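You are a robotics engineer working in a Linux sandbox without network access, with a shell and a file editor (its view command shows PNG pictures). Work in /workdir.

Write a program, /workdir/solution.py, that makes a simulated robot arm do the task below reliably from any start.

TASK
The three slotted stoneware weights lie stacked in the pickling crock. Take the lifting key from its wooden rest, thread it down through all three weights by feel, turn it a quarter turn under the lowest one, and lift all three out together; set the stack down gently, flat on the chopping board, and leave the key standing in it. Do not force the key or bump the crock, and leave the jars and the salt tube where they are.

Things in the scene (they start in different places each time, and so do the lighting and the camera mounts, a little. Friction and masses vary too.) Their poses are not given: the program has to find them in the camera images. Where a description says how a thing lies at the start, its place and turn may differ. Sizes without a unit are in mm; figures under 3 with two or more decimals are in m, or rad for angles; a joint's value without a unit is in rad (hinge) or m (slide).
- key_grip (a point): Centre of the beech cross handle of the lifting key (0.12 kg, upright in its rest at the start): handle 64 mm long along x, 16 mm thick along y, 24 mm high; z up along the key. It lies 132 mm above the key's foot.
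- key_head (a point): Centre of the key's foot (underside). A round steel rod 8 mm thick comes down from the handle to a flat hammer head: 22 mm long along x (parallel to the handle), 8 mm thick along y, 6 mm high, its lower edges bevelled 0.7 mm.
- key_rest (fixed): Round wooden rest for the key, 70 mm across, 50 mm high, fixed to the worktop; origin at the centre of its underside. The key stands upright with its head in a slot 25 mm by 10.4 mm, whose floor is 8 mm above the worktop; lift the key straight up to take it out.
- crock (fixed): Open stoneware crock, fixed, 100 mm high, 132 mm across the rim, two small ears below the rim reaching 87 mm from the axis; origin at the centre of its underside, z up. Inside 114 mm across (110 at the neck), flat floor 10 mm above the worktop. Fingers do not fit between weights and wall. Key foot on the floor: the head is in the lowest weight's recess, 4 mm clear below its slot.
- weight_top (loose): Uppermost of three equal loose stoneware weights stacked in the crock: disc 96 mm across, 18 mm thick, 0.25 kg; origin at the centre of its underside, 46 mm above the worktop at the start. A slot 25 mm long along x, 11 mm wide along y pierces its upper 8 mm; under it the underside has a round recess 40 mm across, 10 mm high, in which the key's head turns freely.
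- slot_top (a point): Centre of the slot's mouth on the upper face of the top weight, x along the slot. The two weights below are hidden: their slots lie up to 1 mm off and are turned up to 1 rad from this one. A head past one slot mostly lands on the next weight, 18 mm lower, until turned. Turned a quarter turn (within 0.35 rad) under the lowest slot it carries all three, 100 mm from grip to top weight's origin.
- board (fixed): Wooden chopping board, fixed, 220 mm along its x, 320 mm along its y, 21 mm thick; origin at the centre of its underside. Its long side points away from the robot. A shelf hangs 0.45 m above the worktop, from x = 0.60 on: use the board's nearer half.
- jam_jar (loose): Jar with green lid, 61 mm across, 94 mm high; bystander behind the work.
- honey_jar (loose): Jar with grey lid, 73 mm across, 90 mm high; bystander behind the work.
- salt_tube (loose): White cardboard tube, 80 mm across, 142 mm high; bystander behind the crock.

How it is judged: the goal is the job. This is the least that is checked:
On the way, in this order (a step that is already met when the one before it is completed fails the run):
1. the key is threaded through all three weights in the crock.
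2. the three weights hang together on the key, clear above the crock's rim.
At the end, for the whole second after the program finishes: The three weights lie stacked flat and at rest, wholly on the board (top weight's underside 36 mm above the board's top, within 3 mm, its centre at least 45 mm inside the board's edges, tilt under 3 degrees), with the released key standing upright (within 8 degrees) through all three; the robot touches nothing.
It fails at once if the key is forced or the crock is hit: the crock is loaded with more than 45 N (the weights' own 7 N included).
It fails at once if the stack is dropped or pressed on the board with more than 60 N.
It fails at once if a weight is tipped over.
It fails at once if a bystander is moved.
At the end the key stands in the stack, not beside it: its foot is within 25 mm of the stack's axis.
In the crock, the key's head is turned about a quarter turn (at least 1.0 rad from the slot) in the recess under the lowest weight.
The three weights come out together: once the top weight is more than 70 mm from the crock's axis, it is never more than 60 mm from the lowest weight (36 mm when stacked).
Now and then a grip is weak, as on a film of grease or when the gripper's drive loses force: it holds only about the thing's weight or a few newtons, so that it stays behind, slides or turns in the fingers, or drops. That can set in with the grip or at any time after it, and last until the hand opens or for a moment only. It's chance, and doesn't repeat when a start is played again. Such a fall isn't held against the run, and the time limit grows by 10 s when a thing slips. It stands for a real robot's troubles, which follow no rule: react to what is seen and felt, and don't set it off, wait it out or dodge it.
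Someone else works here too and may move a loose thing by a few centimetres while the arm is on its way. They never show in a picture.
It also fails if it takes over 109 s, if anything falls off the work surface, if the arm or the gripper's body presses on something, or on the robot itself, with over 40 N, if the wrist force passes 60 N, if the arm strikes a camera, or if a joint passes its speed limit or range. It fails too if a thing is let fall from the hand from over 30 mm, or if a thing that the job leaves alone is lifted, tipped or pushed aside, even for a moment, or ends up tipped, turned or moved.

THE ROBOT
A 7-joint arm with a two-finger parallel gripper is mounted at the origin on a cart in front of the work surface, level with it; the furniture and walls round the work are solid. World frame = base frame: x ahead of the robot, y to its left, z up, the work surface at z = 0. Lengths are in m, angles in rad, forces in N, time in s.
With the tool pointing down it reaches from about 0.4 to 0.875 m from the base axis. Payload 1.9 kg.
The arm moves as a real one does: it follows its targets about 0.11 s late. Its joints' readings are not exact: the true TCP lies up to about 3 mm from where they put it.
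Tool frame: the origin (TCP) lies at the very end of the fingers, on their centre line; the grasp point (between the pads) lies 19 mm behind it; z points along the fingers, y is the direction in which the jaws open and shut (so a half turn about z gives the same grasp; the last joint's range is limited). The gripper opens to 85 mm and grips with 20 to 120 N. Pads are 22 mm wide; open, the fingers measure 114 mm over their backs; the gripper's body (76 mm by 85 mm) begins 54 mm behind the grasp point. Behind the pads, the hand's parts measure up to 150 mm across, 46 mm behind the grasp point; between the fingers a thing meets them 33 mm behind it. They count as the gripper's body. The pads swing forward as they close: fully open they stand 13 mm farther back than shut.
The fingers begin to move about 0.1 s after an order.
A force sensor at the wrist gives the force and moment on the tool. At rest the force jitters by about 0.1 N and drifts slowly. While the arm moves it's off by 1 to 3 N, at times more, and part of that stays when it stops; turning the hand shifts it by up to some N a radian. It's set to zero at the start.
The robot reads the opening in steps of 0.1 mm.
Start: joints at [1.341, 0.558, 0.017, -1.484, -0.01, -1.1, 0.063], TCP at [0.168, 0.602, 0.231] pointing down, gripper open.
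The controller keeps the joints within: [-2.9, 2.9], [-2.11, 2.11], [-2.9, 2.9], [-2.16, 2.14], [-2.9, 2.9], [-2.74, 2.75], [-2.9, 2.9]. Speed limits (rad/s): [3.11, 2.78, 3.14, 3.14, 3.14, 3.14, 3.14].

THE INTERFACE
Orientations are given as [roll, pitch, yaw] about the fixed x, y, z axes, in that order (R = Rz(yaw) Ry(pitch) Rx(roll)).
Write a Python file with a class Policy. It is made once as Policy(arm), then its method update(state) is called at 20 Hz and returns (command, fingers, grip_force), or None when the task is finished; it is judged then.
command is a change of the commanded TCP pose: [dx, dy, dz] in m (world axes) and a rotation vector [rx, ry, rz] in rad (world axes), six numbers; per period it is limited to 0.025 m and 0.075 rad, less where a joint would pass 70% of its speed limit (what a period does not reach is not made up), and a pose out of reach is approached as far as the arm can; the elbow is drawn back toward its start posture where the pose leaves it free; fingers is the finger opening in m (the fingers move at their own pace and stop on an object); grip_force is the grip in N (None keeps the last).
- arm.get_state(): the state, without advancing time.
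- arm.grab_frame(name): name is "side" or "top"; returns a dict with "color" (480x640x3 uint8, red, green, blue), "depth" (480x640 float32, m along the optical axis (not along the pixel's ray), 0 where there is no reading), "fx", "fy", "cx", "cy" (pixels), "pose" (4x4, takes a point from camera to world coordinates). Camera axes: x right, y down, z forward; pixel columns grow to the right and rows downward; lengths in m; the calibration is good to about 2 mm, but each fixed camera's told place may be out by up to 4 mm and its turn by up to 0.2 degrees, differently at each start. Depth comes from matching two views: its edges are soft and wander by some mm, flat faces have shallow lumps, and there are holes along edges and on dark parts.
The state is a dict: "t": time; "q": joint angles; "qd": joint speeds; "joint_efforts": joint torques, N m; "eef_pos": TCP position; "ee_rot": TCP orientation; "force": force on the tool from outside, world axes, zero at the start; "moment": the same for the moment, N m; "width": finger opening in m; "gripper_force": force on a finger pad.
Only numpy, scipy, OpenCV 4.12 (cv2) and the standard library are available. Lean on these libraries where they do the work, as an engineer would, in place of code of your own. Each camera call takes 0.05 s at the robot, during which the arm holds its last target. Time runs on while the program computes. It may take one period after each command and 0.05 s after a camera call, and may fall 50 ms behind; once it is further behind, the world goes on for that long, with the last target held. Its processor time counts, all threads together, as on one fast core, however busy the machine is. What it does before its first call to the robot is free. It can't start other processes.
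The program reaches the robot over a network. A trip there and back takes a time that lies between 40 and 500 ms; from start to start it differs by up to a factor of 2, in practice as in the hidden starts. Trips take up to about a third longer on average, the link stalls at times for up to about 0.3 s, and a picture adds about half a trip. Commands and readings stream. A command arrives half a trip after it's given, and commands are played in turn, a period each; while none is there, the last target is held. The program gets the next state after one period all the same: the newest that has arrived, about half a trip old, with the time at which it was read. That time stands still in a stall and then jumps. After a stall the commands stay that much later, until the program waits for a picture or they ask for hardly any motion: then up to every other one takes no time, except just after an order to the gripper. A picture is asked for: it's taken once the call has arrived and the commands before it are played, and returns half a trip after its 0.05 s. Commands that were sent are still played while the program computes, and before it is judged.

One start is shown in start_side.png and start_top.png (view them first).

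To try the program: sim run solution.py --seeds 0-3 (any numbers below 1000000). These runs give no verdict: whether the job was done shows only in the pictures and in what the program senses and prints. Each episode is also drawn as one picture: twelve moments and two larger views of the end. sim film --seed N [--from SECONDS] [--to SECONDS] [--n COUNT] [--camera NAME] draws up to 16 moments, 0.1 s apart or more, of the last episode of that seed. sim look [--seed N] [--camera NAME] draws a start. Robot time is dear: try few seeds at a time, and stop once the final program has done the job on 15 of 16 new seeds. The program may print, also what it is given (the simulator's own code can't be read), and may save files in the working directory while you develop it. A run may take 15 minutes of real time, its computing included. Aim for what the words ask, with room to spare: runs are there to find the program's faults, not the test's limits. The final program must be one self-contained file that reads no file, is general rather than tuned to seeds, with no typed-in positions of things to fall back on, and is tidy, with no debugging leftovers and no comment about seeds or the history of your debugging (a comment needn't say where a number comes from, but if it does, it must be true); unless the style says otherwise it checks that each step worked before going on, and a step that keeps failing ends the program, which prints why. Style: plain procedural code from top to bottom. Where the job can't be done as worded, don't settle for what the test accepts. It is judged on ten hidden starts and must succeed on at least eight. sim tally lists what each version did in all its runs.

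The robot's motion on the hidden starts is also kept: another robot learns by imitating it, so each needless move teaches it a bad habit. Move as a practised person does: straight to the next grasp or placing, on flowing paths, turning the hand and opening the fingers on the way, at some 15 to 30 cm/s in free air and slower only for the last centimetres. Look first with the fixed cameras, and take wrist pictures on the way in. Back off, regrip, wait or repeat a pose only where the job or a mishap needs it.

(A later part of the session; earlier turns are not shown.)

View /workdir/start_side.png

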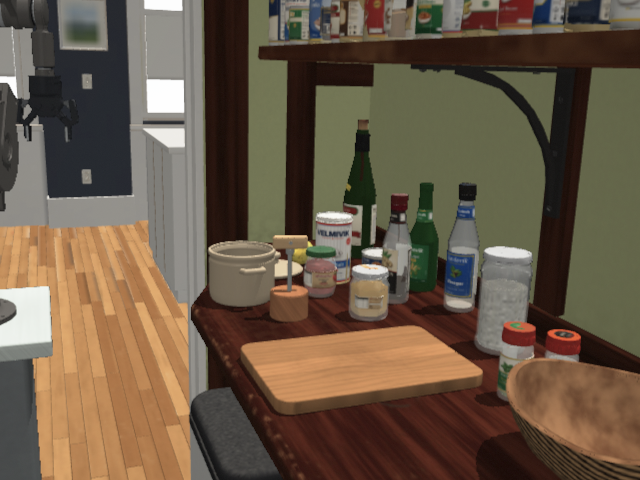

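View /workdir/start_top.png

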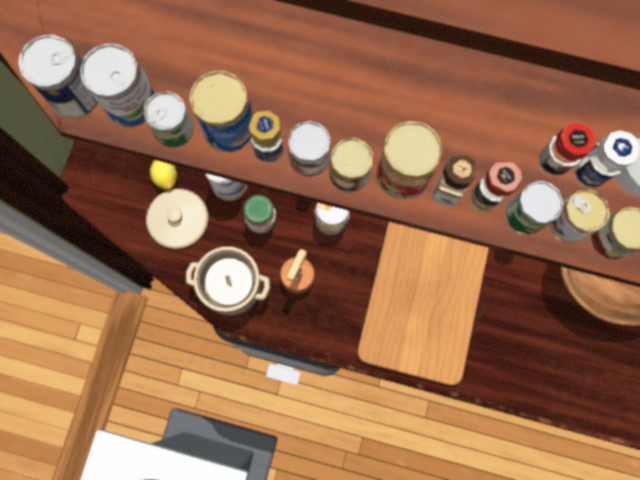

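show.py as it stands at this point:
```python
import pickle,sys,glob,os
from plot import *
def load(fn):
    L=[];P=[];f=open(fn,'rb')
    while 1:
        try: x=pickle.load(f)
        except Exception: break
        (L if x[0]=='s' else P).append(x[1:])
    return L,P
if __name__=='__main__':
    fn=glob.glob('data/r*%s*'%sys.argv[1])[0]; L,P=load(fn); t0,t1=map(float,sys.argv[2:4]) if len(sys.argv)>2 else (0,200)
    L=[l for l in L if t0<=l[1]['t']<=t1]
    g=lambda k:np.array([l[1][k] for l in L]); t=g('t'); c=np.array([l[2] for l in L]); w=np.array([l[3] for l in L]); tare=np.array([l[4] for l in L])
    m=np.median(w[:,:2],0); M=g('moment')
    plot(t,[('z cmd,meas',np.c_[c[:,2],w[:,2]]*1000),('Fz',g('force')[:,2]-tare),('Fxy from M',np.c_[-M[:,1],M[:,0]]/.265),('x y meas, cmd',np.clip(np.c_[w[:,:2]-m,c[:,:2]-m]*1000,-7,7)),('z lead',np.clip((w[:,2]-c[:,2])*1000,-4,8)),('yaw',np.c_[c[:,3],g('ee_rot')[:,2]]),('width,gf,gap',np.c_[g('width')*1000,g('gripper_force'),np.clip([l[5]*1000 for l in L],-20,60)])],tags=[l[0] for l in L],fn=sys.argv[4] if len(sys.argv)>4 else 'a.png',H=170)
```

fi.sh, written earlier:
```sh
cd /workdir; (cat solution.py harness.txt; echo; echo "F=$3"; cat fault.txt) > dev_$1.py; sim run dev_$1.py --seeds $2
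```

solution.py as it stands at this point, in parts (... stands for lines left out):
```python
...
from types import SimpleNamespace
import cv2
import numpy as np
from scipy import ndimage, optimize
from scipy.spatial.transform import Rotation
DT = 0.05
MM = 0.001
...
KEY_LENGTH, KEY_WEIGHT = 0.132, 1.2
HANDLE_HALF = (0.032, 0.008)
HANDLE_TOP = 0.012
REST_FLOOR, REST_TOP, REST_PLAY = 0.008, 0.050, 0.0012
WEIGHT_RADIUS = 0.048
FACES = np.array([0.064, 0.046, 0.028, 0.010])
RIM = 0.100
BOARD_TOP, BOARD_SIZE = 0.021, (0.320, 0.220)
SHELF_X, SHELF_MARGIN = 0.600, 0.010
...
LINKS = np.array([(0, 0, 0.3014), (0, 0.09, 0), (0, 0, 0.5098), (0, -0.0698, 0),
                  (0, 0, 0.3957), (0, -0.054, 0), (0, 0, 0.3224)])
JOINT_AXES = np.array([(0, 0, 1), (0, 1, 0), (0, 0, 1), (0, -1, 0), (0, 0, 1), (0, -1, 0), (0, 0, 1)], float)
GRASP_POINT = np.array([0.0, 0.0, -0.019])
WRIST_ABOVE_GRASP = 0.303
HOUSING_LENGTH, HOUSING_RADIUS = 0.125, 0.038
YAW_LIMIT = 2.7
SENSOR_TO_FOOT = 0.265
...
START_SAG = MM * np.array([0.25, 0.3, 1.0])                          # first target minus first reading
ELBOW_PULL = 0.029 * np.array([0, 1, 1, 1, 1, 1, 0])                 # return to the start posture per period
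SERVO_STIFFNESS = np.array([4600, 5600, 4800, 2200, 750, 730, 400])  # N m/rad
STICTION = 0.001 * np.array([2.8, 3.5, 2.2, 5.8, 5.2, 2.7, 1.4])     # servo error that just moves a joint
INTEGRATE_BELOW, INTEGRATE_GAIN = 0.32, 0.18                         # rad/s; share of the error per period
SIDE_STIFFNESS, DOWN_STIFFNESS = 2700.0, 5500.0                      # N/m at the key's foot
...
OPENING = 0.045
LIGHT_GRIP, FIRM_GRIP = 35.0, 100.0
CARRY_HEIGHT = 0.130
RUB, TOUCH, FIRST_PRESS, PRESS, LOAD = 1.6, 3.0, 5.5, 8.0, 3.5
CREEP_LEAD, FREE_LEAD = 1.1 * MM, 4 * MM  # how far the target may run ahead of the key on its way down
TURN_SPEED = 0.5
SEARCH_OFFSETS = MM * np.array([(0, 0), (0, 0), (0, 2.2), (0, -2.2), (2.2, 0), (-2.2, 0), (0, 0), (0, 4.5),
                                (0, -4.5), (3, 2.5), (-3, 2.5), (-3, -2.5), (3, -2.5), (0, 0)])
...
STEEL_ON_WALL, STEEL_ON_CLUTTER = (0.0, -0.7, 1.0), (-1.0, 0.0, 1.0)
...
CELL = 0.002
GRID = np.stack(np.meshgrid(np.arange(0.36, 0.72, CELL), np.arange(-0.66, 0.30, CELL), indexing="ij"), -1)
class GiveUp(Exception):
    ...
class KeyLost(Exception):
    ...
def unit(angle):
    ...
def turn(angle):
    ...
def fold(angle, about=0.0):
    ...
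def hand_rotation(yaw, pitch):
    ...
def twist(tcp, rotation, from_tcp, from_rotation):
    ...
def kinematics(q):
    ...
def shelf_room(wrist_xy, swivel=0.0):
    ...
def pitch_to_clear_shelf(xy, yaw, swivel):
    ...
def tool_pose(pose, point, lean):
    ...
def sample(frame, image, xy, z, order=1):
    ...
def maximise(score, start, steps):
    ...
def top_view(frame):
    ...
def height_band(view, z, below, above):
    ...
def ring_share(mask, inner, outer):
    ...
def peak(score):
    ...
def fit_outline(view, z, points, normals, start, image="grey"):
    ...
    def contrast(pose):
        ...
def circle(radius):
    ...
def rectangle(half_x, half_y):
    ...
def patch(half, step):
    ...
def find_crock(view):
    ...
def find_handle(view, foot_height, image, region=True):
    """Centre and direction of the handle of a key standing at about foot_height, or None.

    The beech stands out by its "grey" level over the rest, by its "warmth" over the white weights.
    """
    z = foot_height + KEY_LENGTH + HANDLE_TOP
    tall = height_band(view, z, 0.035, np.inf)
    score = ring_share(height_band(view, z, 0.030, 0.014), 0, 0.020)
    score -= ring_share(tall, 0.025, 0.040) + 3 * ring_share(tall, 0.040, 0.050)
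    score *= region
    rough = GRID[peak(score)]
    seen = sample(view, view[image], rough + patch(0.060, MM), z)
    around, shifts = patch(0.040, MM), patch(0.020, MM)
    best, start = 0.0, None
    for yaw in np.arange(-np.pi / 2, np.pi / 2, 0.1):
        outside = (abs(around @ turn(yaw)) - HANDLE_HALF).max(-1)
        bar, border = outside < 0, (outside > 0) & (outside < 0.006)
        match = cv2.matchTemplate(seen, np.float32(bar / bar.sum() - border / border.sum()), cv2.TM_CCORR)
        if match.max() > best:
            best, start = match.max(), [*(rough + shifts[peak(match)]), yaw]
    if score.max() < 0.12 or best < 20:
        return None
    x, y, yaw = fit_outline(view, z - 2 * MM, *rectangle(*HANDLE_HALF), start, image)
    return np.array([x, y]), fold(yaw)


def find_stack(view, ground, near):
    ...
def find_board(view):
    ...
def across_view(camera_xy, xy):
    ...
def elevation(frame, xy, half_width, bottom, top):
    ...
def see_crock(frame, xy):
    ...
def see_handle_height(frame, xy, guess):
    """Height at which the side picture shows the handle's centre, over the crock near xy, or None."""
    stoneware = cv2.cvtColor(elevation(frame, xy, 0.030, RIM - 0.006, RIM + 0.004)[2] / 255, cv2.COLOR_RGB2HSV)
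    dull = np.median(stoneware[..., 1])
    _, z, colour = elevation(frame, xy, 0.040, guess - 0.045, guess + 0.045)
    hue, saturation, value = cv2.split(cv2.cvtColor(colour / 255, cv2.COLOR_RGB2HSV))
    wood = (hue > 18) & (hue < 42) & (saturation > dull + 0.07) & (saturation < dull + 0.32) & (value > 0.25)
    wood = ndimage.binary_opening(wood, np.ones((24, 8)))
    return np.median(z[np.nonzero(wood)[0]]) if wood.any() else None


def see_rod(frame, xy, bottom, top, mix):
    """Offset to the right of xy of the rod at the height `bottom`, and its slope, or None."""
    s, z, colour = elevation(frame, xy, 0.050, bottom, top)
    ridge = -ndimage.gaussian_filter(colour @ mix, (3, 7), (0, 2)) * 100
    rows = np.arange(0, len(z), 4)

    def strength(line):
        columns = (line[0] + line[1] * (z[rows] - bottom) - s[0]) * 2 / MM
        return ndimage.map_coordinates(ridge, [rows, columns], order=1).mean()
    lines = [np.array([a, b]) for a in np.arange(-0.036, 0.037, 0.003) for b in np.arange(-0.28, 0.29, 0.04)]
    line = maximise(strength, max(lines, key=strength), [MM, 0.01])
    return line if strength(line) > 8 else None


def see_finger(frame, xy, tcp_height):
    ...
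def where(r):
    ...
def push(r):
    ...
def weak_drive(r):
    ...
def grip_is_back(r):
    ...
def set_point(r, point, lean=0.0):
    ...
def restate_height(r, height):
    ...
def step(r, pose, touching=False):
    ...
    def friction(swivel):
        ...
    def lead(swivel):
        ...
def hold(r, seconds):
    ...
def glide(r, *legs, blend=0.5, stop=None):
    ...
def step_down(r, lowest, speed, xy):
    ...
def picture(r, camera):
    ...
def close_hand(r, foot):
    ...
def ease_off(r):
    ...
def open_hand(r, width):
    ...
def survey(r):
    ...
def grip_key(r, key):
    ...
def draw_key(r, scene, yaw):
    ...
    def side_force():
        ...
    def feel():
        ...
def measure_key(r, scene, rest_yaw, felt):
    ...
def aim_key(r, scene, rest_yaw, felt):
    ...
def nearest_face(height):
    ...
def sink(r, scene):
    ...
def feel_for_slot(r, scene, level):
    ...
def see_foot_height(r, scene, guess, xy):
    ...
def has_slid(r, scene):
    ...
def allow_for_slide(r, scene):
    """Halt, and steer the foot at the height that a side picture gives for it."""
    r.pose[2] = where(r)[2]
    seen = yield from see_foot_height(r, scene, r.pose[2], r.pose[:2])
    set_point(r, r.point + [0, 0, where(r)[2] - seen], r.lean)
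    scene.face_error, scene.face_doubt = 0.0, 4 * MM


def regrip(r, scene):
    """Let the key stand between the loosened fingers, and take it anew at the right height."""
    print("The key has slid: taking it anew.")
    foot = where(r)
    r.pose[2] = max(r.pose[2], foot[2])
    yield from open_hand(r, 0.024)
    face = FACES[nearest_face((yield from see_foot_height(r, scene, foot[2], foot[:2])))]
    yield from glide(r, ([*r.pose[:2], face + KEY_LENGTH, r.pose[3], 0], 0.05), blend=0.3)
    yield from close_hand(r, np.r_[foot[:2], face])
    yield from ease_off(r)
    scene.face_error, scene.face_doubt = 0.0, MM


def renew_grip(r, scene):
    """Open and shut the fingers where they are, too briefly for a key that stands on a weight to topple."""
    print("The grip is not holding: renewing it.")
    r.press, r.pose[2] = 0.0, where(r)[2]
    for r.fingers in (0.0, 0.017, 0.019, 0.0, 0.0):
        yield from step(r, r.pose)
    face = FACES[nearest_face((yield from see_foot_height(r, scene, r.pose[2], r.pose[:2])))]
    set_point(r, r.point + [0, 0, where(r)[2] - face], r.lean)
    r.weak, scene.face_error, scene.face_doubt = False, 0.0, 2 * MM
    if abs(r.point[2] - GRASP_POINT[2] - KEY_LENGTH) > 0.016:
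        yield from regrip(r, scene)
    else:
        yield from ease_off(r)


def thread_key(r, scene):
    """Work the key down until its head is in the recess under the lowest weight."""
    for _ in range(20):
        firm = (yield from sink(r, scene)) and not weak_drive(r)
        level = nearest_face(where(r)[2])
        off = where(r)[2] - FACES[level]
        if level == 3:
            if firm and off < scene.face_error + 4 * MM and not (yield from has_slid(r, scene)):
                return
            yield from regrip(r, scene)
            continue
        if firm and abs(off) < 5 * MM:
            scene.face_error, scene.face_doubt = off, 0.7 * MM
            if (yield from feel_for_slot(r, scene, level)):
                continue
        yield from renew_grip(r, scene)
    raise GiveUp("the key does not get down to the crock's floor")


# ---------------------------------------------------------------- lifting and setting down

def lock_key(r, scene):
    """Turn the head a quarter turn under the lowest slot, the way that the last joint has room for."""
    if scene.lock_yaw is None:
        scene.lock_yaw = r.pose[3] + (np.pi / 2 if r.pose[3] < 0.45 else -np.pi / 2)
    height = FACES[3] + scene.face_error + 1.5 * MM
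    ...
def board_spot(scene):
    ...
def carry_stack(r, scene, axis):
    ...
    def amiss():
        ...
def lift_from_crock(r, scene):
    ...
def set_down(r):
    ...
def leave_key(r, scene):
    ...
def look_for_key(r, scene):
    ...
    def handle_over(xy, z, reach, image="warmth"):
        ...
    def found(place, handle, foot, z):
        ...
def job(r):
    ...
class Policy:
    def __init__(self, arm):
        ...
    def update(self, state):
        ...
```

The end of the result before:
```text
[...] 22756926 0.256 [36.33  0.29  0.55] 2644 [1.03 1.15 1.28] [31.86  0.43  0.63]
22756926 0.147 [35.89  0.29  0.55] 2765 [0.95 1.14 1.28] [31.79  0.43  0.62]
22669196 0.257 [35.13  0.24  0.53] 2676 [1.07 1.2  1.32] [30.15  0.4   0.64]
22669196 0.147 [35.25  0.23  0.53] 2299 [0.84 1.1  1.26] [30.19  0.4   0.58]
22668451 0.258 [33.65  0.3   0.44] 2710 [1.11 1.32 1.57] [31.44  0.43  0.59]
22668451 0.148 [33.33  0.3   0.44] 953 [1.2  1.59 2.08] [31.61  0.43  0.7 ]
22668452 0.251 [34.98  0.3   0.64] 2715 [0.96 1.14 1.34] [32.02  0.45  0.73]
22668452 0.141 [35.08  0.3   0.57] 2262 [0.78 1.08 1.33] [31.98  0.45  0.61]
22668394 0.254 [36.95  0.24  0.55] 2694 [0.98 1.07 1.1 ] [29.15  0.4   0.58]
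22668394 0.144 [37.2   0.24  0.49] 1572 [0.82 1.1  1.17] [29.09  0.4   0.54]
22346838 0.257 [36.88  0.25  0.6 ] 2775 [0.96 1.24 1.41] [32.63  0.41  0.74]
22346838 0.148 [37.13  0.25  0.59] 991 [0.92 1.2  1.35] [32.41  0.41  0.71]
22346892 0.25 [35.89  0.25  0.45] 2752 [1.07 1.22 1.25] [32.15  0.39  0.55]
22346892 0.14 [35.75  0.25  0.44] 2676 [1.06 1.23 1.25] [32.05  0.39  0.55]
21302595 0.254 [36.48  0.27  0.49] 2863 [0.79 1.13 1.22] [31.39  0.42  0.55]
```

```bash
cd /workdir && python3 - <<'E'
s=open('solution.py').read()
def rep(a,b):
    global s
    assert s.count(a)==1,(a,s.count(a))
    s=s.replace(a,b)
rep('''(value > 0.25)
    wood = ndimage.binary_opening(wood, np.ones((24, 8)))
    return np.median(z[np.nonzero(wood)[0]]) if wood.any() else None''','''(value > 0.32)
    wood = ndimage.binary_opening(wood, np.ones((24, 8)))
    return z[ndimage.gaussian_filter1d(wood.mean(1), 16, mode="nearest").argmax()] if wood.any() else None''')
a=s.index("    seen = sample(view, view[image], rough + patch"); b=s.index("    x, y, yaw = fit_outline(view, z - 2 * MM")
s=s[:a]+'''    near = rough + patch(0.055, MM)
    colour = sample(view, view[image], near, z)
    seen = np.clip(sample(view, view["height"], near, z) - z, -0.060, 0) / 0.060 + colour / np.ptp(colour)
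    around, shifts = patch(0.040, MM), patch(0.015, MM)
    best, start = 0.0, None
    for yaw in np.arange(-np.pi / 2, np.pi / 2, 0.1):
        outside = (abs(around @ turn(yaw)) - HANDLE_HALF).max(-1)
        bar, border = outside < 0, (outside > 0) & (outside < 0.006)
        match = cv2.matchTemplate(np.float32(seen), np.float32(bar / bar.sum() - border / border.sum()), cv2.TM_CCORR)
        if match.max() > best:
            best, start = match.max(), [*(rough + shifts[peak(match)]), yaw]
    if score.max() < 0.12 or best < 0.4:
        return None
'''+s[b:]
open('solution.py','w').write(s)
E
cat > t9.py <<'E'
import pickle,solution as N, sol_v5 as O, numpy as np
for f in pickle.load(open('tops.pkl','rb')):
    v=N.top_view(f); a=N.find_handle(v,.008,'grey'); b=O.find_handle(v,.008,'grey')
    print(np.round((a[0]-b[0])*1000,1),round(a[1]-b[1],2),end=' | ')
print()
for n,f,st,rise in pickle.load(open('sides.pkl','rb')):
    xy=st['eef_pos'][:2]; g=st['eef_pos'][2]+.019+rise
    a,b=[M.see_handle_height(f,xy,g) for M in (N,O)]
    print(n,round(g,3),'yaw %.2f'%st['ee_rot'][2],'%.1f %.1f'%(((a or 0)-g)*1000,((b or 0)-g)*1000))
E
python3 t9.py
```

```text
[ 0. -0.] 0.0 | [0. 0.] -0.0 | [ 0. -0.] -0.0 | [-0. -0.] 0.0 | [ 0. -0.] 0.0 | [-0. -0.] 0.0 | [ 0. -0.] -0.0 | [ 0. -0.] 0.0 | [-0.  0.] -0.0 | [ 0. -0.] -0.0 | [-0.4 -0.7] 0.04 | [ 0.1 -0. ] -0.0 | [-0.  0.] -0.0 | [ 0. -0.] 0.0 | [-0.  0.] -0.0 | [0.  0.1] 0.0 | [-0. -0.] -0.0 | [-0. -0.] -0.0 | [-0. -0.] 0.0 | [-0.  0.] 0.0 | [-0.  0.] 0.0 | [ 0. -0.] 0.0 | [-0.1 -0. ] 0.0 | [-0.  0.] 0.0 | [-0.  0.] -0.0 | [0. 0.] 0.0 | [-0.  -0.1] 0.0 | [-0. -0.] 0.0 | [-0.  0.] -0.0 | [0. 0.] 0.0 | [-8.6  7.6] -0.52 | [-0. -0.] 0.0 | 
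24800678 0.258 yaw -0.27 -3.0 -3.0
24800678 0.142 yaw 0.40 -4.0 -4.0
24728177 0.264 yaw -0.22 -1.0 -4.5
24728177 0.175 yaw 1.37 -25.0 -21.5
24643634 0.259 yaw -0.24 -1.0 -1.0
24643634 0.141 yaw 0.90 -2.0 -2.0
24584213 0.259 yaw -0.25 0.0 0.0
24584213 0.139 yaw 0.66 -0.5 -1.0
24334227 0.264 yaw -0.24 -1.0 -1.0
24334227 0.144 yaw -1.44 -3.0 -2.5
24075647 0.259 yaw -0.24 -13.0 -13.5
24075647 0.16 yaw 0.94 -16.0 -16.0
24023955 0.248 yaw -0.22 0.0 0.0
24023955 0.136 yaw 0.67 -3.5 -2.0
23956774 0.257 yaw -0.25 -0.5 -1.0
23956774 0.144 yaw 0.47 -1.0 -1.5
23879797 0.257 yaw -0.24 -0.5 -0.5
23879797 0.146 yaw -0.08 -1.5 -1.5
23828241 0.249 yaw -0.24 -4.5 -4.5
23828241 0.137 yaw 0.65 -2.5 -2.5
23761221 0.253 yaw -0.23 -2.5 -2.5
23761221 0.142 yaw 0.37 -2.5 -3.0
23668151 0.252 yaw -0.24 -10.0 -9.7
23668151 0.153 yaw -0.61 -10.5 -10.5
23582028 0.252 yaw -0.22 -0.5 -1.0
23582028 0.141 yaw -0.07 -1.0 -1.0
23581770 0.25 yaw -0.24 -0.5 -0.5
23581770 0.14 yaw 0.31 0.0 0.0
23262200 0.254 yaw -0.22 -1.5 -1.5
23262200 0.144 yaw 0.78 -5.0 -5.5
23262326 0.258 yaw -0.24 -0.5 -0.5
23262326 0.147 yaw -0.05 -0.5 -0.5
22852172 0.251 yaw -0.23 -1.5 -1.5
22852172 0.143 yaw -0.17 -1.5 -1.5
22756760 0.254 yaw -0.24 0.0 0.0
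22756760 0.144 yaw -0.24 -1.0 -1.0
22810567 0.258 yaw -0.23 0.0 -0.7
22810567 0.148 yaw -1.33 -5.5 -8.5
22812847 0.256 yaw -0.23 -0.5 -0.5
22812847 0.145 yaw -0.53 -0.5 -0.5
22756653 0.252 yaw -0.23 -0.5 -2.0
22756653 0.141 yaw -0.35 -1.0 1.0
22756778 0.255 yaw -0.25 0.0 -0.5
22756778 0.145 yaw 0.26 -2.0 -2.0
22756926 0.256 yaw -0.26 -0.5 -5.5
22756926 0.147 yaw -0.24 0.0 1.5
22669196 0.257 yaw -0.25 -1.5 -1.5
22669196 0.147 yaw 0.40 -1.5 -2.0
22668451 0.258 yaw -0.23 -1.0 -1.0
22668451 0.148 yaw -1.64 -6.5 -5.5
22668452 0.251 yaw -0.23 0.0 0.0
22668452 0.141 yaw 0.45 -0.5 -1.0
22668394 0.254 yaw -0.26 -1.0 -1.0
22668394 0.144 yaw -1.22 -4.5 -4.0
22346838 0.257 yaw -0.23 -0.5 -0.5
22346838 0.148 yaw -1.89 -3.5 -3.5
22346892 0.25 yaw -0.24 -1.5 -1.5
22346892 0.14 yaw -0.45 -2.0 -1.5
21302595 0.254 yaw -0.26 -1.5 -1.5
```

```bash
cd /workdir && cat > t9.py <<'E'
import pickle,solution as N, numpy as np, cv2
from solution import *
ims=[]
for f in pickle.load(open('tops.pkl','rb')):
    v=N.top_view(f); v['p']=np.float32(f['color'][...,1:]).mean(2); a=N.find_handle(v,.008,'p'); b=N.find_handle(v,.008,'grey')
    print(np.round((a[0]-b[0])@turn(a[1])*1000,1),round(a[1]-b[1],2),end=' | ')
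    G=a[0]+patch(.045,.0004); c=np.uint8(np.dstack([sample(v,np.float32(f['color'][...,k]),G,.150) for k in (2,1,0)]))
    for h,col in ((a,(255,0,0)),(b,(0,0,255))):
        P=(np.array([(-32,-8),(32,-8),(32,8),(-32,8)])*MM@turn(h[1]).T+h[0]-G[0,0])/.0004
        cv2.polylines(c,[np.int32(P[:,::-1])],True,col)
    ims.append(c)
cv2.imwrite('b.png',np.vstack([np.hstack(ims[i:i+8]) for i in range(0,32,8)]))
E
python3 t9.py
```

View /workdir/b.png

```text
[-0.1  0. ] -0.0 | [-0.  0.] 0.0 | [ 0.1 -0. ] -0.0 | [ 0. -0.] -0.01 | [-0.1 -0. ] -0.0 | [0.  0.1] -0.0 | [-0. -0.] 0.0 | [-0.2  0. ] -0.0 | [0. 0.] -0.0 | [-0.2  0. ] 0.0 | [0.4 0.3] -0.01 | [-0.5 -0. ] 0.0 | [ 0.  -0.3] 0.0 | [-0.1  0.1] -0.0 | [-0.   0.1] -0.01 | [ 0.  -0.1] 0.0 | [-0.   0.1] -0.0 | [0. 0.] -0.0 | [ 0.4 -0.2] -0.0 | [-0.   0.1] -0.0 | [-0.   0.1] 0.0 | [-0.5  0.1] -0.0 | [-0.1  0. ] -0.0 | [-0.1 -0.2] 0.01 | [-0.4  0.2] -0.01 | [-0.  -0.1] -0.0 | [-0.1 -0. ] -0.0 | [-0.1 -0.1] 0.01 | [0.1 0. ] -0.0 | [0.  0.1] -0.01 | [-0.1  0.4] -0.01 | [-0.1  0. ] -0.0 |
```

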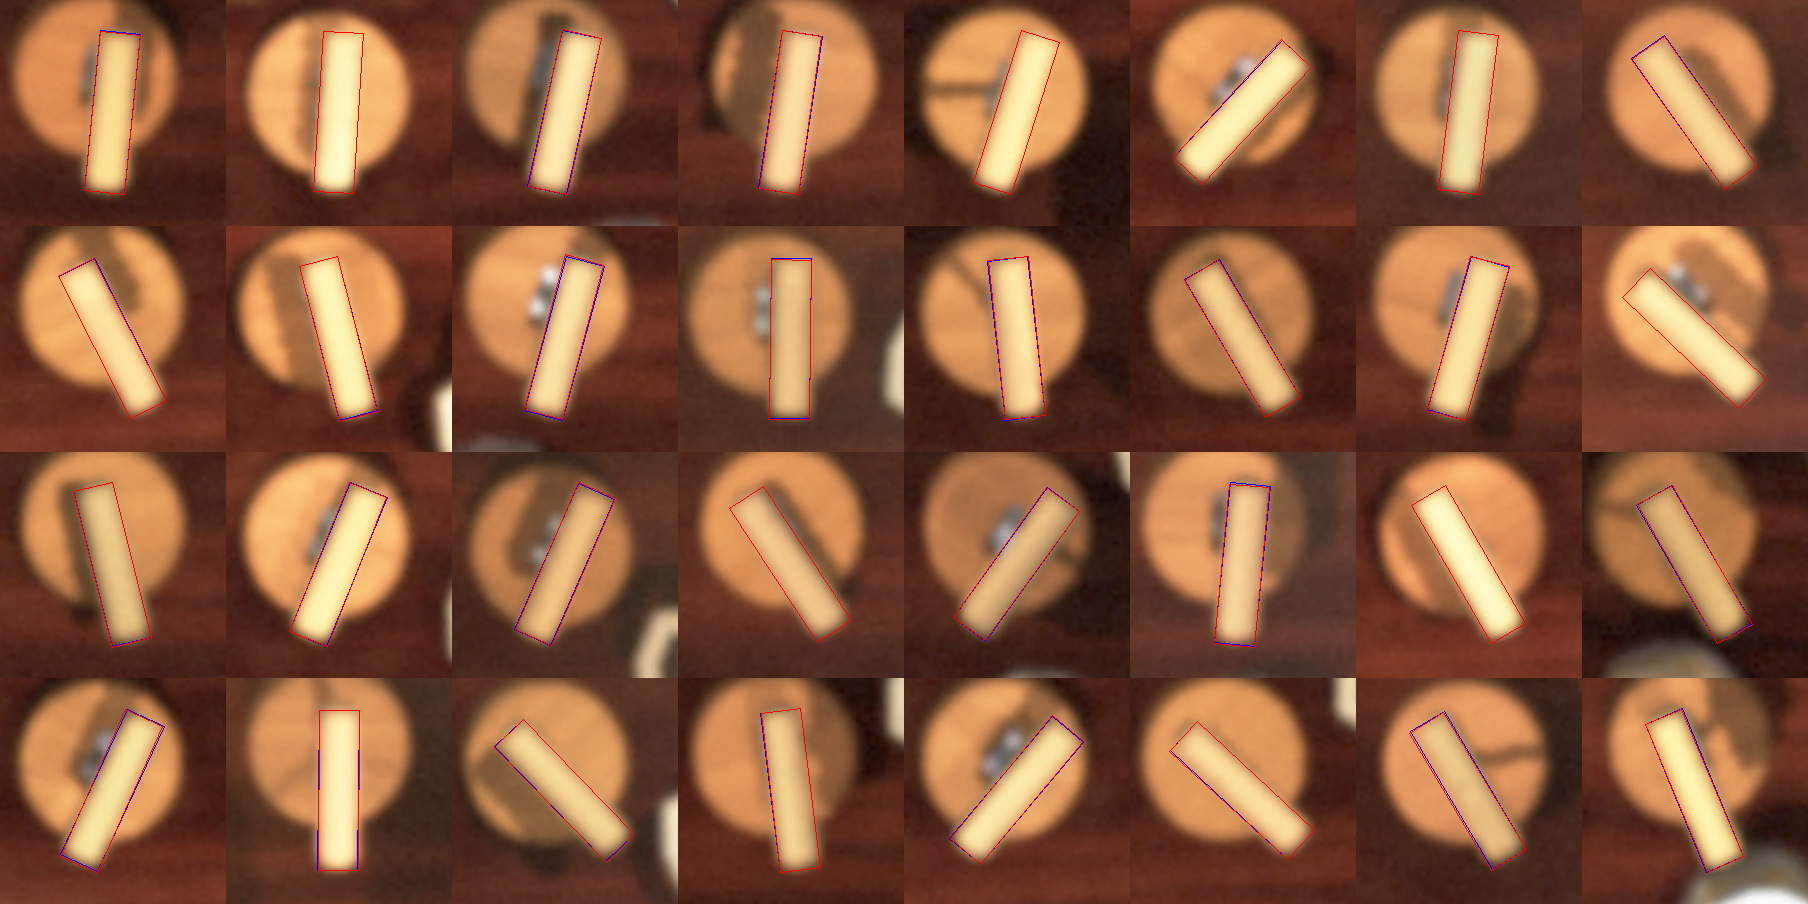

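```bash
cd /workdir && python3 - <<'E'
s=open('solution.py').read()
def rep(a,b):
    global s
    assert s.count(a)==1,(a,s.count(a))
    s=s.replace(a,b)
a=s.index("def renew_grip"); b=s.index("# ---------------------------------------------------------------- lifting")
s=s[:a]+'''def renew_grip(r, scene):
    """Open and shut the fingers where they are, too briefly for a key that stands on a weight to topple."""
    print("The grip is not holding: renewing it.")
    r.press, r.pose[2] = 0.0, where(r)[2]
    for r.fingers in (0.0, 0.017, 0.018, 0.0, 0.0):
        yield from step(r, r.pose)
    yield from allow_for_slide(r, scene)
    yield from ease_off(r)
    r.weak = False


def thread_key(r, scene):
    """Work the key down until its head is in the recess under the lowest weight."""
    for _ in range(20):
        firm = (yield from sink(r, scene)) and not weak_drive(r)
        level = nearest_face(where(r)[2])
        off = where(r)[2] - FACES[level]
        if level == 3:
            well_held = firm and abs(r.point[2] - GRASP_POINT[2] - KEY_LENGTH) < 0.013
            if well_held and off < scene.face_error + 4 * MM and not (yield from has_slid(r, scene)):
                return
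            yield from regrip(r, scene)
        elif not firm or off < -5 * MM:
            yield from renew_grip(r, scene)
        elif off > 5 * MM:
            yield from allow_for_slide(r, scene)
        else:
            scene.face_error, scene.face_doubt = off, 0.7 * MM
            if not (yield from feel_for_slot(r, scene, level)):
                yield from renew_grip(r, scene)
    raise GiveUp("the key does not get down to the crock's floor")


'''+s[b:]
rep('"""Let the key stand between the loosened fingers, and take it anew at the right height."""','"""Let a key that is through the slots stand between the loosened fingers, and take it at the right height."""')
rep("scene.face_error, scene.face_doubt = 0.0, 4 * MM","scene.face_error, scene.face_doubt = 0.0, 3 * MM")
open('solution.py','w').write(s)
E
sed 's/    if score.max() < 0.12 or best < 0.4:/    print("   m %.2f %.2f"%(score.max(),best),end="")\n&/' solution.py > /tmp/sd.py; python3 - <<'E'
import sys; sys.path[:0]=['/tmp','/workdir']
from sd import *
import pickle
from show import load
for f in pickle.load(open('/workdir/tops.pkl','rb')): find_handle(top_view(f),.008,'grey')
print()
for n,z,im in (('24023955',.01,'warmth'),('23668151',.008,'grey'),('22756760',.021,'warmth')):
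    L,P=load(f'/workdir/data/r{n}.pkl'); f=[p for p in P if p[0]=='top'][1][1]; last=[l for l in L if l[0].startswith('look')][0][2][:2]
    if n=='23668151': last=np.array(L[120][2][:2])
    print(n,last,find_handle(top_view(f),z,im,np.linalg.norm(GRID-last,axis=-1)<.05))
E
bash fi.sh j 29 "dict(phase='feel_for_slot',when=lambda r:True,dur=60,width=.01585,grease=False,out=1)"
bash fi.sh b 30 "dict(phase='sink',when=lambda r:True,dur=60,width=.016,grease=True,out=1)"
```

```text
   m 0.41 1.01   m 0.39 0.96   m 0.52 1.17   m 0.38 1.04   m 0.43 0.92   m 0.37 1.12   m 0.40 1.03   m 0.43 1.00   m 0.41 0.99   m 0.37 0.94   m 0.39 0.97   m 0.31 0.90   m 0.33 0.93   m 0.38 0.96   m 0.45 1.08   m 0.45 1.02   m 0.35 0.94   m 0.39 0.98   m 0.37 1.03   m 0.37 1.01   m 0.36 0.98   m 0.39 1.02   m 0.42 1.08   m 0.33 0.97   m 0.41 0.91   m 0.37 1.04   m 0.41 0.98   m 0.40 0.94   m 0.41 1.08   m 0.35 0.90   m 0.40 0.82   m 0.32 0.85
   m 0.49 1.2924023955 [ 0.49254957 -0.04923253] (array([ 0.48848227, -0.03685845]), np.float64(0.6711402564709634))
   m 0.42 1.0223668151 [ 0.54234312 -0.2090599 ] (array([ 0.5313824, -0.2076818]), np.float64(0.5835759049100746))
   m 0.48 1.1622756760 [ 0.49598083 -0.31585671] (array([ 0.49602291, -0.31460865]), np.float64(1.3384999245504785))
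seed 29: ran (40.18 s, 0.07 s of it while the program computed)
  peaks (forces smoothed over 0.04 s; joint_speed as a share of its limit): {'wrist_N': 13.47, 'joint_speed': 0.45}
  printed:
    /workdir/data/r24970942.pkl
    side [ 5.   1.4  6.4 -6.  -1.5 -3.9] 0.041
    FAULT on 12.2583
    The grip is not holding: renewing it.
    FAULT off 12.7167
    foot seen 1.5 yaw -0.2
    through 0 18.6 tries 3 [-0.5 -2. ] -0.63 1.2
    through 1 22.7 tries 0 [-0.   0.1] 0.15 1.2
    through 2 26.4 tries 0 [ 0.1 -0.2] -0.48 1.0
    foot seen -0.7 yaw -0.48
    end [-0.0015589   0.01471011]
seed 29 drawn, picture: /workdir/pics/film_51_29.png
1 run
seed 30: ran (37.86 s, 0.23 s of it while the program computed)
  peaks (forces smoothed over 0.04 s; joint_speed as a share of its limit): {'wrist_N': 18.35, 'joint_speed': 0.38}
  printed:
    /workdir/data/r25024514.pkl
    side [ 4.6  1.2  0.2  3.  -1.  -1.3] 0.0
    FAULT on 10.7417
    The grip is not holding: renewing it.
    FAULT off 12.5417
    foot seen -15.9 yaw -0.43
    through 1 17.2 tries 1 [0.5 0.7] 0.22 1.9
    through 2 20.5 tries 0 [ 0.  -0.1] -0.23 2.2
    The key has slid: taking it anew.
    foot seen -4.5 yaw -0.23
    foot seen -0.5 yaw -0.23
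    end [-1.50160217e-03 -3.39508057e-05]
seed 30 drawn, picture: /workdir/pics/film_52_30.png
1 run
```

```bash
cd /workdir && cp solution.py sol_dev6.py && sed -i '/# DEV$/d' solution.py && awk 'length>120{print FILENAME": "FNR}' solution.py; python3 -m pyflakes solution.py 2>&1 | head; for n in $(grep -oE '\b[A-Z][A-Z_]{2,}\b' solution.py | sort -u); do [ $(grep -cw $n solution.py) -lt 2 ] && echo unused $n; done; sed -n '/^# -* taking the key/,/^# -* lifting/p' solution.py; sed 's/    return line if strength(line) > 8/    print("%.0f"%strength(line),end=" ")\n&/' solution.py > /tmp/sd.py; python3 - <<'E'
import sys,glob,os; sys.path[:0]=['/tmp','/workdir']
from sd import *
from show import load
for fn in sorted(glob.glob('/workdir/data/r[0-9]*'),key=os.path.getmtime)[-14:]:
    L,P=load(fn)
    if len(P)>2:
        f,st=P[2][1:]; z=st['eef_pos'][2]-.113; see_rod(f,st['eef_pos'][:2],z+.01,z+.09,STEEL_ON_WALL)
E
```

```text
unused TM_CCORR
# ---------------------------------------------------------------- taking the key

def survey(r):
    """Find everything from the start pose. scene.error turns the top camera's positions into the arm's."""
    view = top_view(r.arm.grab_frame("top"))
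    scene = SimpleNamespace(side_camera=r.arm.grab_frame("side")["pose"][:2, 3], error=np.zeros(2),
                            side_rise=0.0, face_error=0.0, face_doubt=2 * MM, slot=None, lock_yaw=None, searches={})
    scene.crock, scene.weight, scene.slot_yaw = find_crock(view)
    scene.board_corner, scene.board_yaw = find_board(view)
    handle = find_handle(view, REST_FLOOR, "grey")
    if handle is None:
        raise GiveUp("no key is seen in its rest")
    scene.rest = handle[0]
    return scene, SimpleNamespace(place="rest", handle=handle[0], yaw=handle[1], foot=np.r_[handle[0], REST_FLOOR])


def grip_key(r, key):
    """Come down over the handle and grip it, with the hand pitched back if the shelf demands it."""
    along, across = turn(key.yaw).T @ (key.handle - key.foot[:2])
    xy = key.foot[:2] + along * unit(key.yaw)
    height = key.foot[2] + np.sqrt(KEY_LENGTH ** 2 - along ** 2)
    pitch = pitch_to_clear_shelf(xy, key.yaw, 0.14 if key.place == "rest" else 0.0)
    r.fingers = min(OPENING + 2 * abs(across), 0.085)
    r.grip = LIGHT_GRIP if key.place == "rest" else FIRM_GRIP
    legs = [([*xy, height + 0.075, key.yaw, pitch], 0.28), ([*xy, height + 0.020, key.yaw, pitch], 0.15),
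            ([*xy, height, key.yaw, pitch], 0.07)]
    start, end = np.arctan2(r.pose[1], r.pose[0]), np.arctan2(xy[1], xy[0])
    if start - end > 0.8:
        # Bow the path outward, clear of the arm's inner reach.
        share = 0.6
        via = 0.46 * unit(start + share * (end - start))
        legs.insert(0, ([*via, r.pose[2], r.pose[3] + share * (key.yaw - r.pose[3]), pitch], 0.28))
    yield from glide(r, *legs, blend=0.7)
    r.tare, r.moment_tare = r.state["force"][2] - KEY_WEIGHT, r.state["moment"].copy()
    yield from close_hand(r, key.foot)


def draw_key(r, scene, yaw):
    """Draw the key out of its rest and carry it over the crock; return how far sideways the rest was felt.

    A pitched hand draws back as it rises, so that the key swivels into line with it in the light grip.
    """
    across = unit(yaw + np.pi / 2)
    pitch = r.pose[4] - r.lean
    felt = []

    def side_force():
        mx, my, _ = r.state["moment"] - r.moment_tare
        return np.array([-my, mx]) @ across / SENSOR_TO_FOOT

    def feel():
        # A side force over 6 N pries the light grip open and no longer measures the offset.
        if not felt or where(r)[2] < REST_TOP - 0.006 and abs(side_force()) < 6:
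            felt.append(((where(r)[:2] - scene.rest) @ across, side_force()))
        if r.pose[2] > REST_TOP + 0.010:
            r.grip = FIRM_GRIP

    for _ in range(3):
        if abs(side_force()) < 8:
            break
        give = np.clip(side_force() / SIDE_STIFFNESS, -4 * MM, 4 * MM)
        yield from glide(r, (r.pose + np.r_[give * across, 0, 0, 0], 0.02), blend=0.2)
        yield from hold(r, 0.45)

    # Go on leaning lightly on the slot's wall: that tells where it is.
    give = np.sign(side_force()) * max(abs(side_force()) - 1.5, 0) / SIDE_STIFFNESS
    foot = scene.rest + across * ((r.pose[:2] - scene.rest) @ across + give)
    foot -= unit(yaw) * min(1.5 * MM, abs(pitch) * KEY_LENGTH)
    set_point(r, GRASP_POINT + [0, 0, np.linalg.norm(r.point - GRASP_POINT)])
    facing = across_view(scene.side_camera, scene.weight)
    yield from glide(r, (r.pose + [0, 0, 0.004, 0, 0], 0.03), ([*foot, 0.036, yaw, pitch], 0.05),
                     ([*foot, 0.062, yaw, pitch], 0.08), ([*foot, CARRY_HEIGHT, yaw, pitch], 0.15),
                     ([*scene.weight, CARRY_HEIGHT, facing, 0], 0.2), blend=0.4, stop=feel)
    position, force = np.transpose(felt)
    centres = np.arange(-0.012, 0.012, MM / 10)
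    gap = centres[:, None] - position
    misfit = abs(SIDE_STIFFNESS * (gap - np.clip(gap, -REST_PLAY, REST_PLAY)) - force).mean(1)
    return centres[misfit < misfit.min() + 0.1].mean()


def measure_key(r, scene, rest_yaw, felt):
    """Measure key, finger and crock in one side picture: where the foot is in the hand, and where the slot is."""
    frame = yield from picture(r, "side")
    r.tare = r.state["force"][2]
    foot, tcp = where(r), r.state["eef_pos"]
    crock, scene.side_rise = see_crock(frame, scene.crock)
    handle = see_handle_height(frame, foot[:2], foot[2] + KEY_LENGTH)
    rod = see_rod(frame, foot[:2], foot[2] + 0.010, foot[2] + 0.090, STEEL_ON_WALL)
    if handle is None or rod is None:
        raise GiveUp("the key is not seen in the hand")
    finger = see_finger(frame, tcp[:2], tcp[2] + scene.side_rise)
    sunk = foot[2] + KEY_LENGTH - (handle - scene.side_rise)
    set_point(r, r.point + [rod[0] - 0.010 * rod[1] - finger, 0, sunk if abs(sunk) > 3 * MM else 0], r.lean - rod[1])
    scene.face_doubt = 2 * MM + min(abs(sunk), 2.5 * MM)

    # The picture gives the error across the line of sight, the rest's wall the error across the handle.
    scene.error = np.linalg.solve([unit(r.pose[3]), unit(rest_yaw + np.pi / 2)], [crock - finger, felt])
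    scene.slot = scene.weight + scene.error


def aim_key(r, scene, rest_yaw, felt):
    """Bring the key just over the top slot; measure it anew if the grip lapses on the way."""
    in_view = r.pose.copy()
    for _ in range(3):
        yield from measure_key(r, scene, rest_yaw, felt)
        legs = (([*scene.slot, FACES[0] + 0.012, scene.slot_yaw, 0], 0.09),
                ([*scene.slot, FACES[0] + scene.face_doubt + MM, scene.slot_yaw, 0], 0.025))
        if (yield from glide(r, *legs, blend=0.3, stop=lambda: grip_is_back(r))):
            return
        print("The grip lapsed: measuring the key anew.")
        yield from glide(r, (r.pose + [0, 0, 0.020, 0, 0], 0.12), (in_view, 0.12), blend=0.3)
    raise GiveUp("the grip keeps lapsing")


# ---------------------------------------------------------------- threading

def nearest_face(height):
    return abs(FACES - height).argmin()


def sink(r, scene):
    """Lower the key through all the slots it fits, creeping at each face, until it is held up or nears the floor.

    False if the hand goes down against a steady small force: then it is sliding down the handle.
    """
    rubbing, last_free = 0.0, where(r)[2]
    for _ in range(600):
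        if grip_is_back(r):
            yield from allow_for_slide(r, scene)
            last_free = where(r)[2]
        height, faces = where(r)[2], FACES + scene.face_error
        bottom = faces[3] + 1.5 * MM
        if push(r) > TOUCH or height < bottom + 0.5 * MM:
            return True
        rubbing += 0.3 * (push(r) - rubbing)
        if rubbing < RUB:
            last_free = height
        elif height < last_free - 3 * MM:
            return False
        room = height - faces[faces < height + scene.face_doubt + 0.5 * MM].max() - scene.face_doubt
        free = max(rubbing, push(r)) < RUB and not r.weak
        lead = np.clip(CREEP_LEAD + 0.55 * room * free, CREEP_LEAD, FREE_LEAD)
        yield from step_down(r, max(height - lead, bottom), lead / 0.35, scene.slot)
    raise GiveUp("the arm does not follow downward")


def feel_for_slot(r, scene, level):
    """Turn the key to and fro on a weight under a light press, until it drops into the slot.

    False if the hand sinks although the press stays on: then it is sliding down the handle.
    """
    if level not in scene.searches:
        reach = 1.1 if level else 0.25
        ends = sorted([scene.slot_yaw + reach, scene.slot_yaw - reach], key=lambda end: -abs(end - r.pose[3]))
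        scene.searches[level] = SimpleNamespace(ends=ends, passes=0, centre=scene.slot)
    search = scene.searches[level]
    axes = turn(across_view(scene.side_camera, scene.weight))
    landing = surface = where(r)[2]
    restate_height(r, surface)
    r.press, pressing = FIRST_PRESS, 0.0
    entry, aim, trim = where(r)[:2], r.pose[:2], np.zeros(2)
    while where(r)[2] > surface - 0.5 * MM or push(r) > TOUCH:
        if surface < landing - 2.5 * MM or weak_drive(r):
            return False
        foot, force = where(r), push(r)
        if force > TOUCH:
            surface, entry = surface + 0.3 * (foot[2] - surface), foot[:2]
        else:
            force -= DOWN_STIFFNESS * max(foot[2] - surface, 0)
        pressing += DT
        if r.fresh and pressing > 0.4:
            r.press = min(r.press + 0.05 * (PRESS - force), 6 * PRESS)
            trim += 0.04 * (aim - foot[:2])

        end = np.clip(search.ends[search.passes % 2], -YAW_LIMIT, YAW_LIMIT)
        way = np.sign(end - r.pose[3])
        yaw = r.pose[3] + way * TURN_SPEED * DT
        if way * (end - yaw) <= 0:
            search.ends[search.passes % 2] += 0.06 * way
            search.passes += 1
            if search.passes == len(SEARCH_OFFSETS):
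                raise GiveUp(f"the key finds no way through weight {level + 1}")
        aim = aim + np.clip(search.centre + axes @ SEARCH_OFFSETS[search.passes] - aim, -0.3 * MM, 0.3 * MM)
        yield from step(r, [*(aim + trim), surface, yaw, 0], touching=True)

    r.press -= PRESS
    r.pose[2] -= PRESS / DOWN_STIFFNESS
    scene.slot = entry if search.passes > 1 else (entry + search.centre) / 2
    if level == 0:
        scene.slot_yaw = r.pose[3]
    return True


def see_foot_height(r, scene, guess, xy):
    """Height of the key's foot, from where a side picture shows its handle near xy."""
    frame = yield from picture(r, "side")
    handle = see_handle_height(frame, xy, guess + KEY_LENGTH + scene.side_rise)
    if handle is None:
        raise KeyLost("its handle is not seen at the hand")
    # Seen from a little above, the handle looks lower than it is, most of all end-on.
    handle += MM + 4 * MM * np.sin(r.pose[3] - across_view(scene.side_camera, xy)) ** 2
    return handle - scene.side_rise - KEY_LENGTH


def has_slid(r, scene):
    """Whether a side picture shows the handle higher or lower in the fingers than it should be."""
    height = where(r)[2]
    seen = yield from see_foot_height(r, scene, height, r.pose[:2])
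    return abs(seen + scene.face_error - where(r)[2]) > 5 * MM


def allow_for_slide(r, scene):
    """Halt, and steer the foot at the height that a side picture gives for it."""
    r.pose[2] = where(r)[2]
    seen = yield from see_foot_height(r, scene, r.pose[2], r.pose[:2])
    set_point(r, r.point + [0, 0, where(r)[2] - seen], r.lean)
    scene.face_error, scene.face_doubt = 0.0, 3 * MM


def regrip(r, scene):
    """Let a key that is through the slots stand between the loosened fingers, and take it at the right height."""
    print("The key has slid: taking it anew.")
    foot = where(r)
    r.pose[2] = max(r.pose[2], foot[2])
    yield from open_hand(r, 0.024)
    face = FACES[nearest_face((yield from see_foot_height(r, scene, foot[2], foot[:2])))]
    yield from glide(r, ([*r.pose[:2], face + KEY_LENGTH, r.pose[3], 0], 0.05), blend=0.3)
    yield from close_hand(r, np.r_[foot[:2], face])
    yield from ease_off(r)
    scene.face_error, scene.face_doubt = 0.0, MM


def renew_grip(r, scene):
    """Open and shut the fingers where they are, too briefly for a key that stands on a weight to topple."""
    print("The grip is not holding: renewing it.")
    r.press, r.pose[2] = 0.0, where(r)[2]
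    for r.fingers in (0.0, 0.017, 0.018, 0.0, 0.0):
        yield from step(r, r.pose)
    yield from allow_for_slide(r, scene)
    yield from ease_off(r)
    r.weak = False


def thread_key(r, scene):
    """Work the key down until its head is in the recess under the lowest weight."""
    for _ in range(20):
        firm = (yield from sink(r, scene)) and not weak_drive(r)
        level = nearest_face(where(r)[2])
        off = where(r)[2] - FACES[level]
        if level == 3:
            well_held = firm and abs(r.point[2] - GRASP_POINT[2] - KEY_LENGTH) < 0.013
            if well_held and off < scene.face_error + 4 * MM and not (yield from has_slid(r, scene)):
                return
            yield from regrip(r, scene)
        elif not firm or off < -5 * MM:
            yield from renew_grip(r, scene)
        elif off > 5 * MM:
            yield from allow_for_slide(r, scene)
        else:
            scene.face_error, scene.face_doubt = off, 0.7 * MM
            if not (yield from feel_for_slot(r, scene, level)):
                yield from renew_grip(r, scene)
    raise GiveUp("the key does not get down to the crock's floor")


# ---------------------------------------------------------------- lifting and setting down
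29 30 26 30 37 39 39 32 30 32 29 32 46
```

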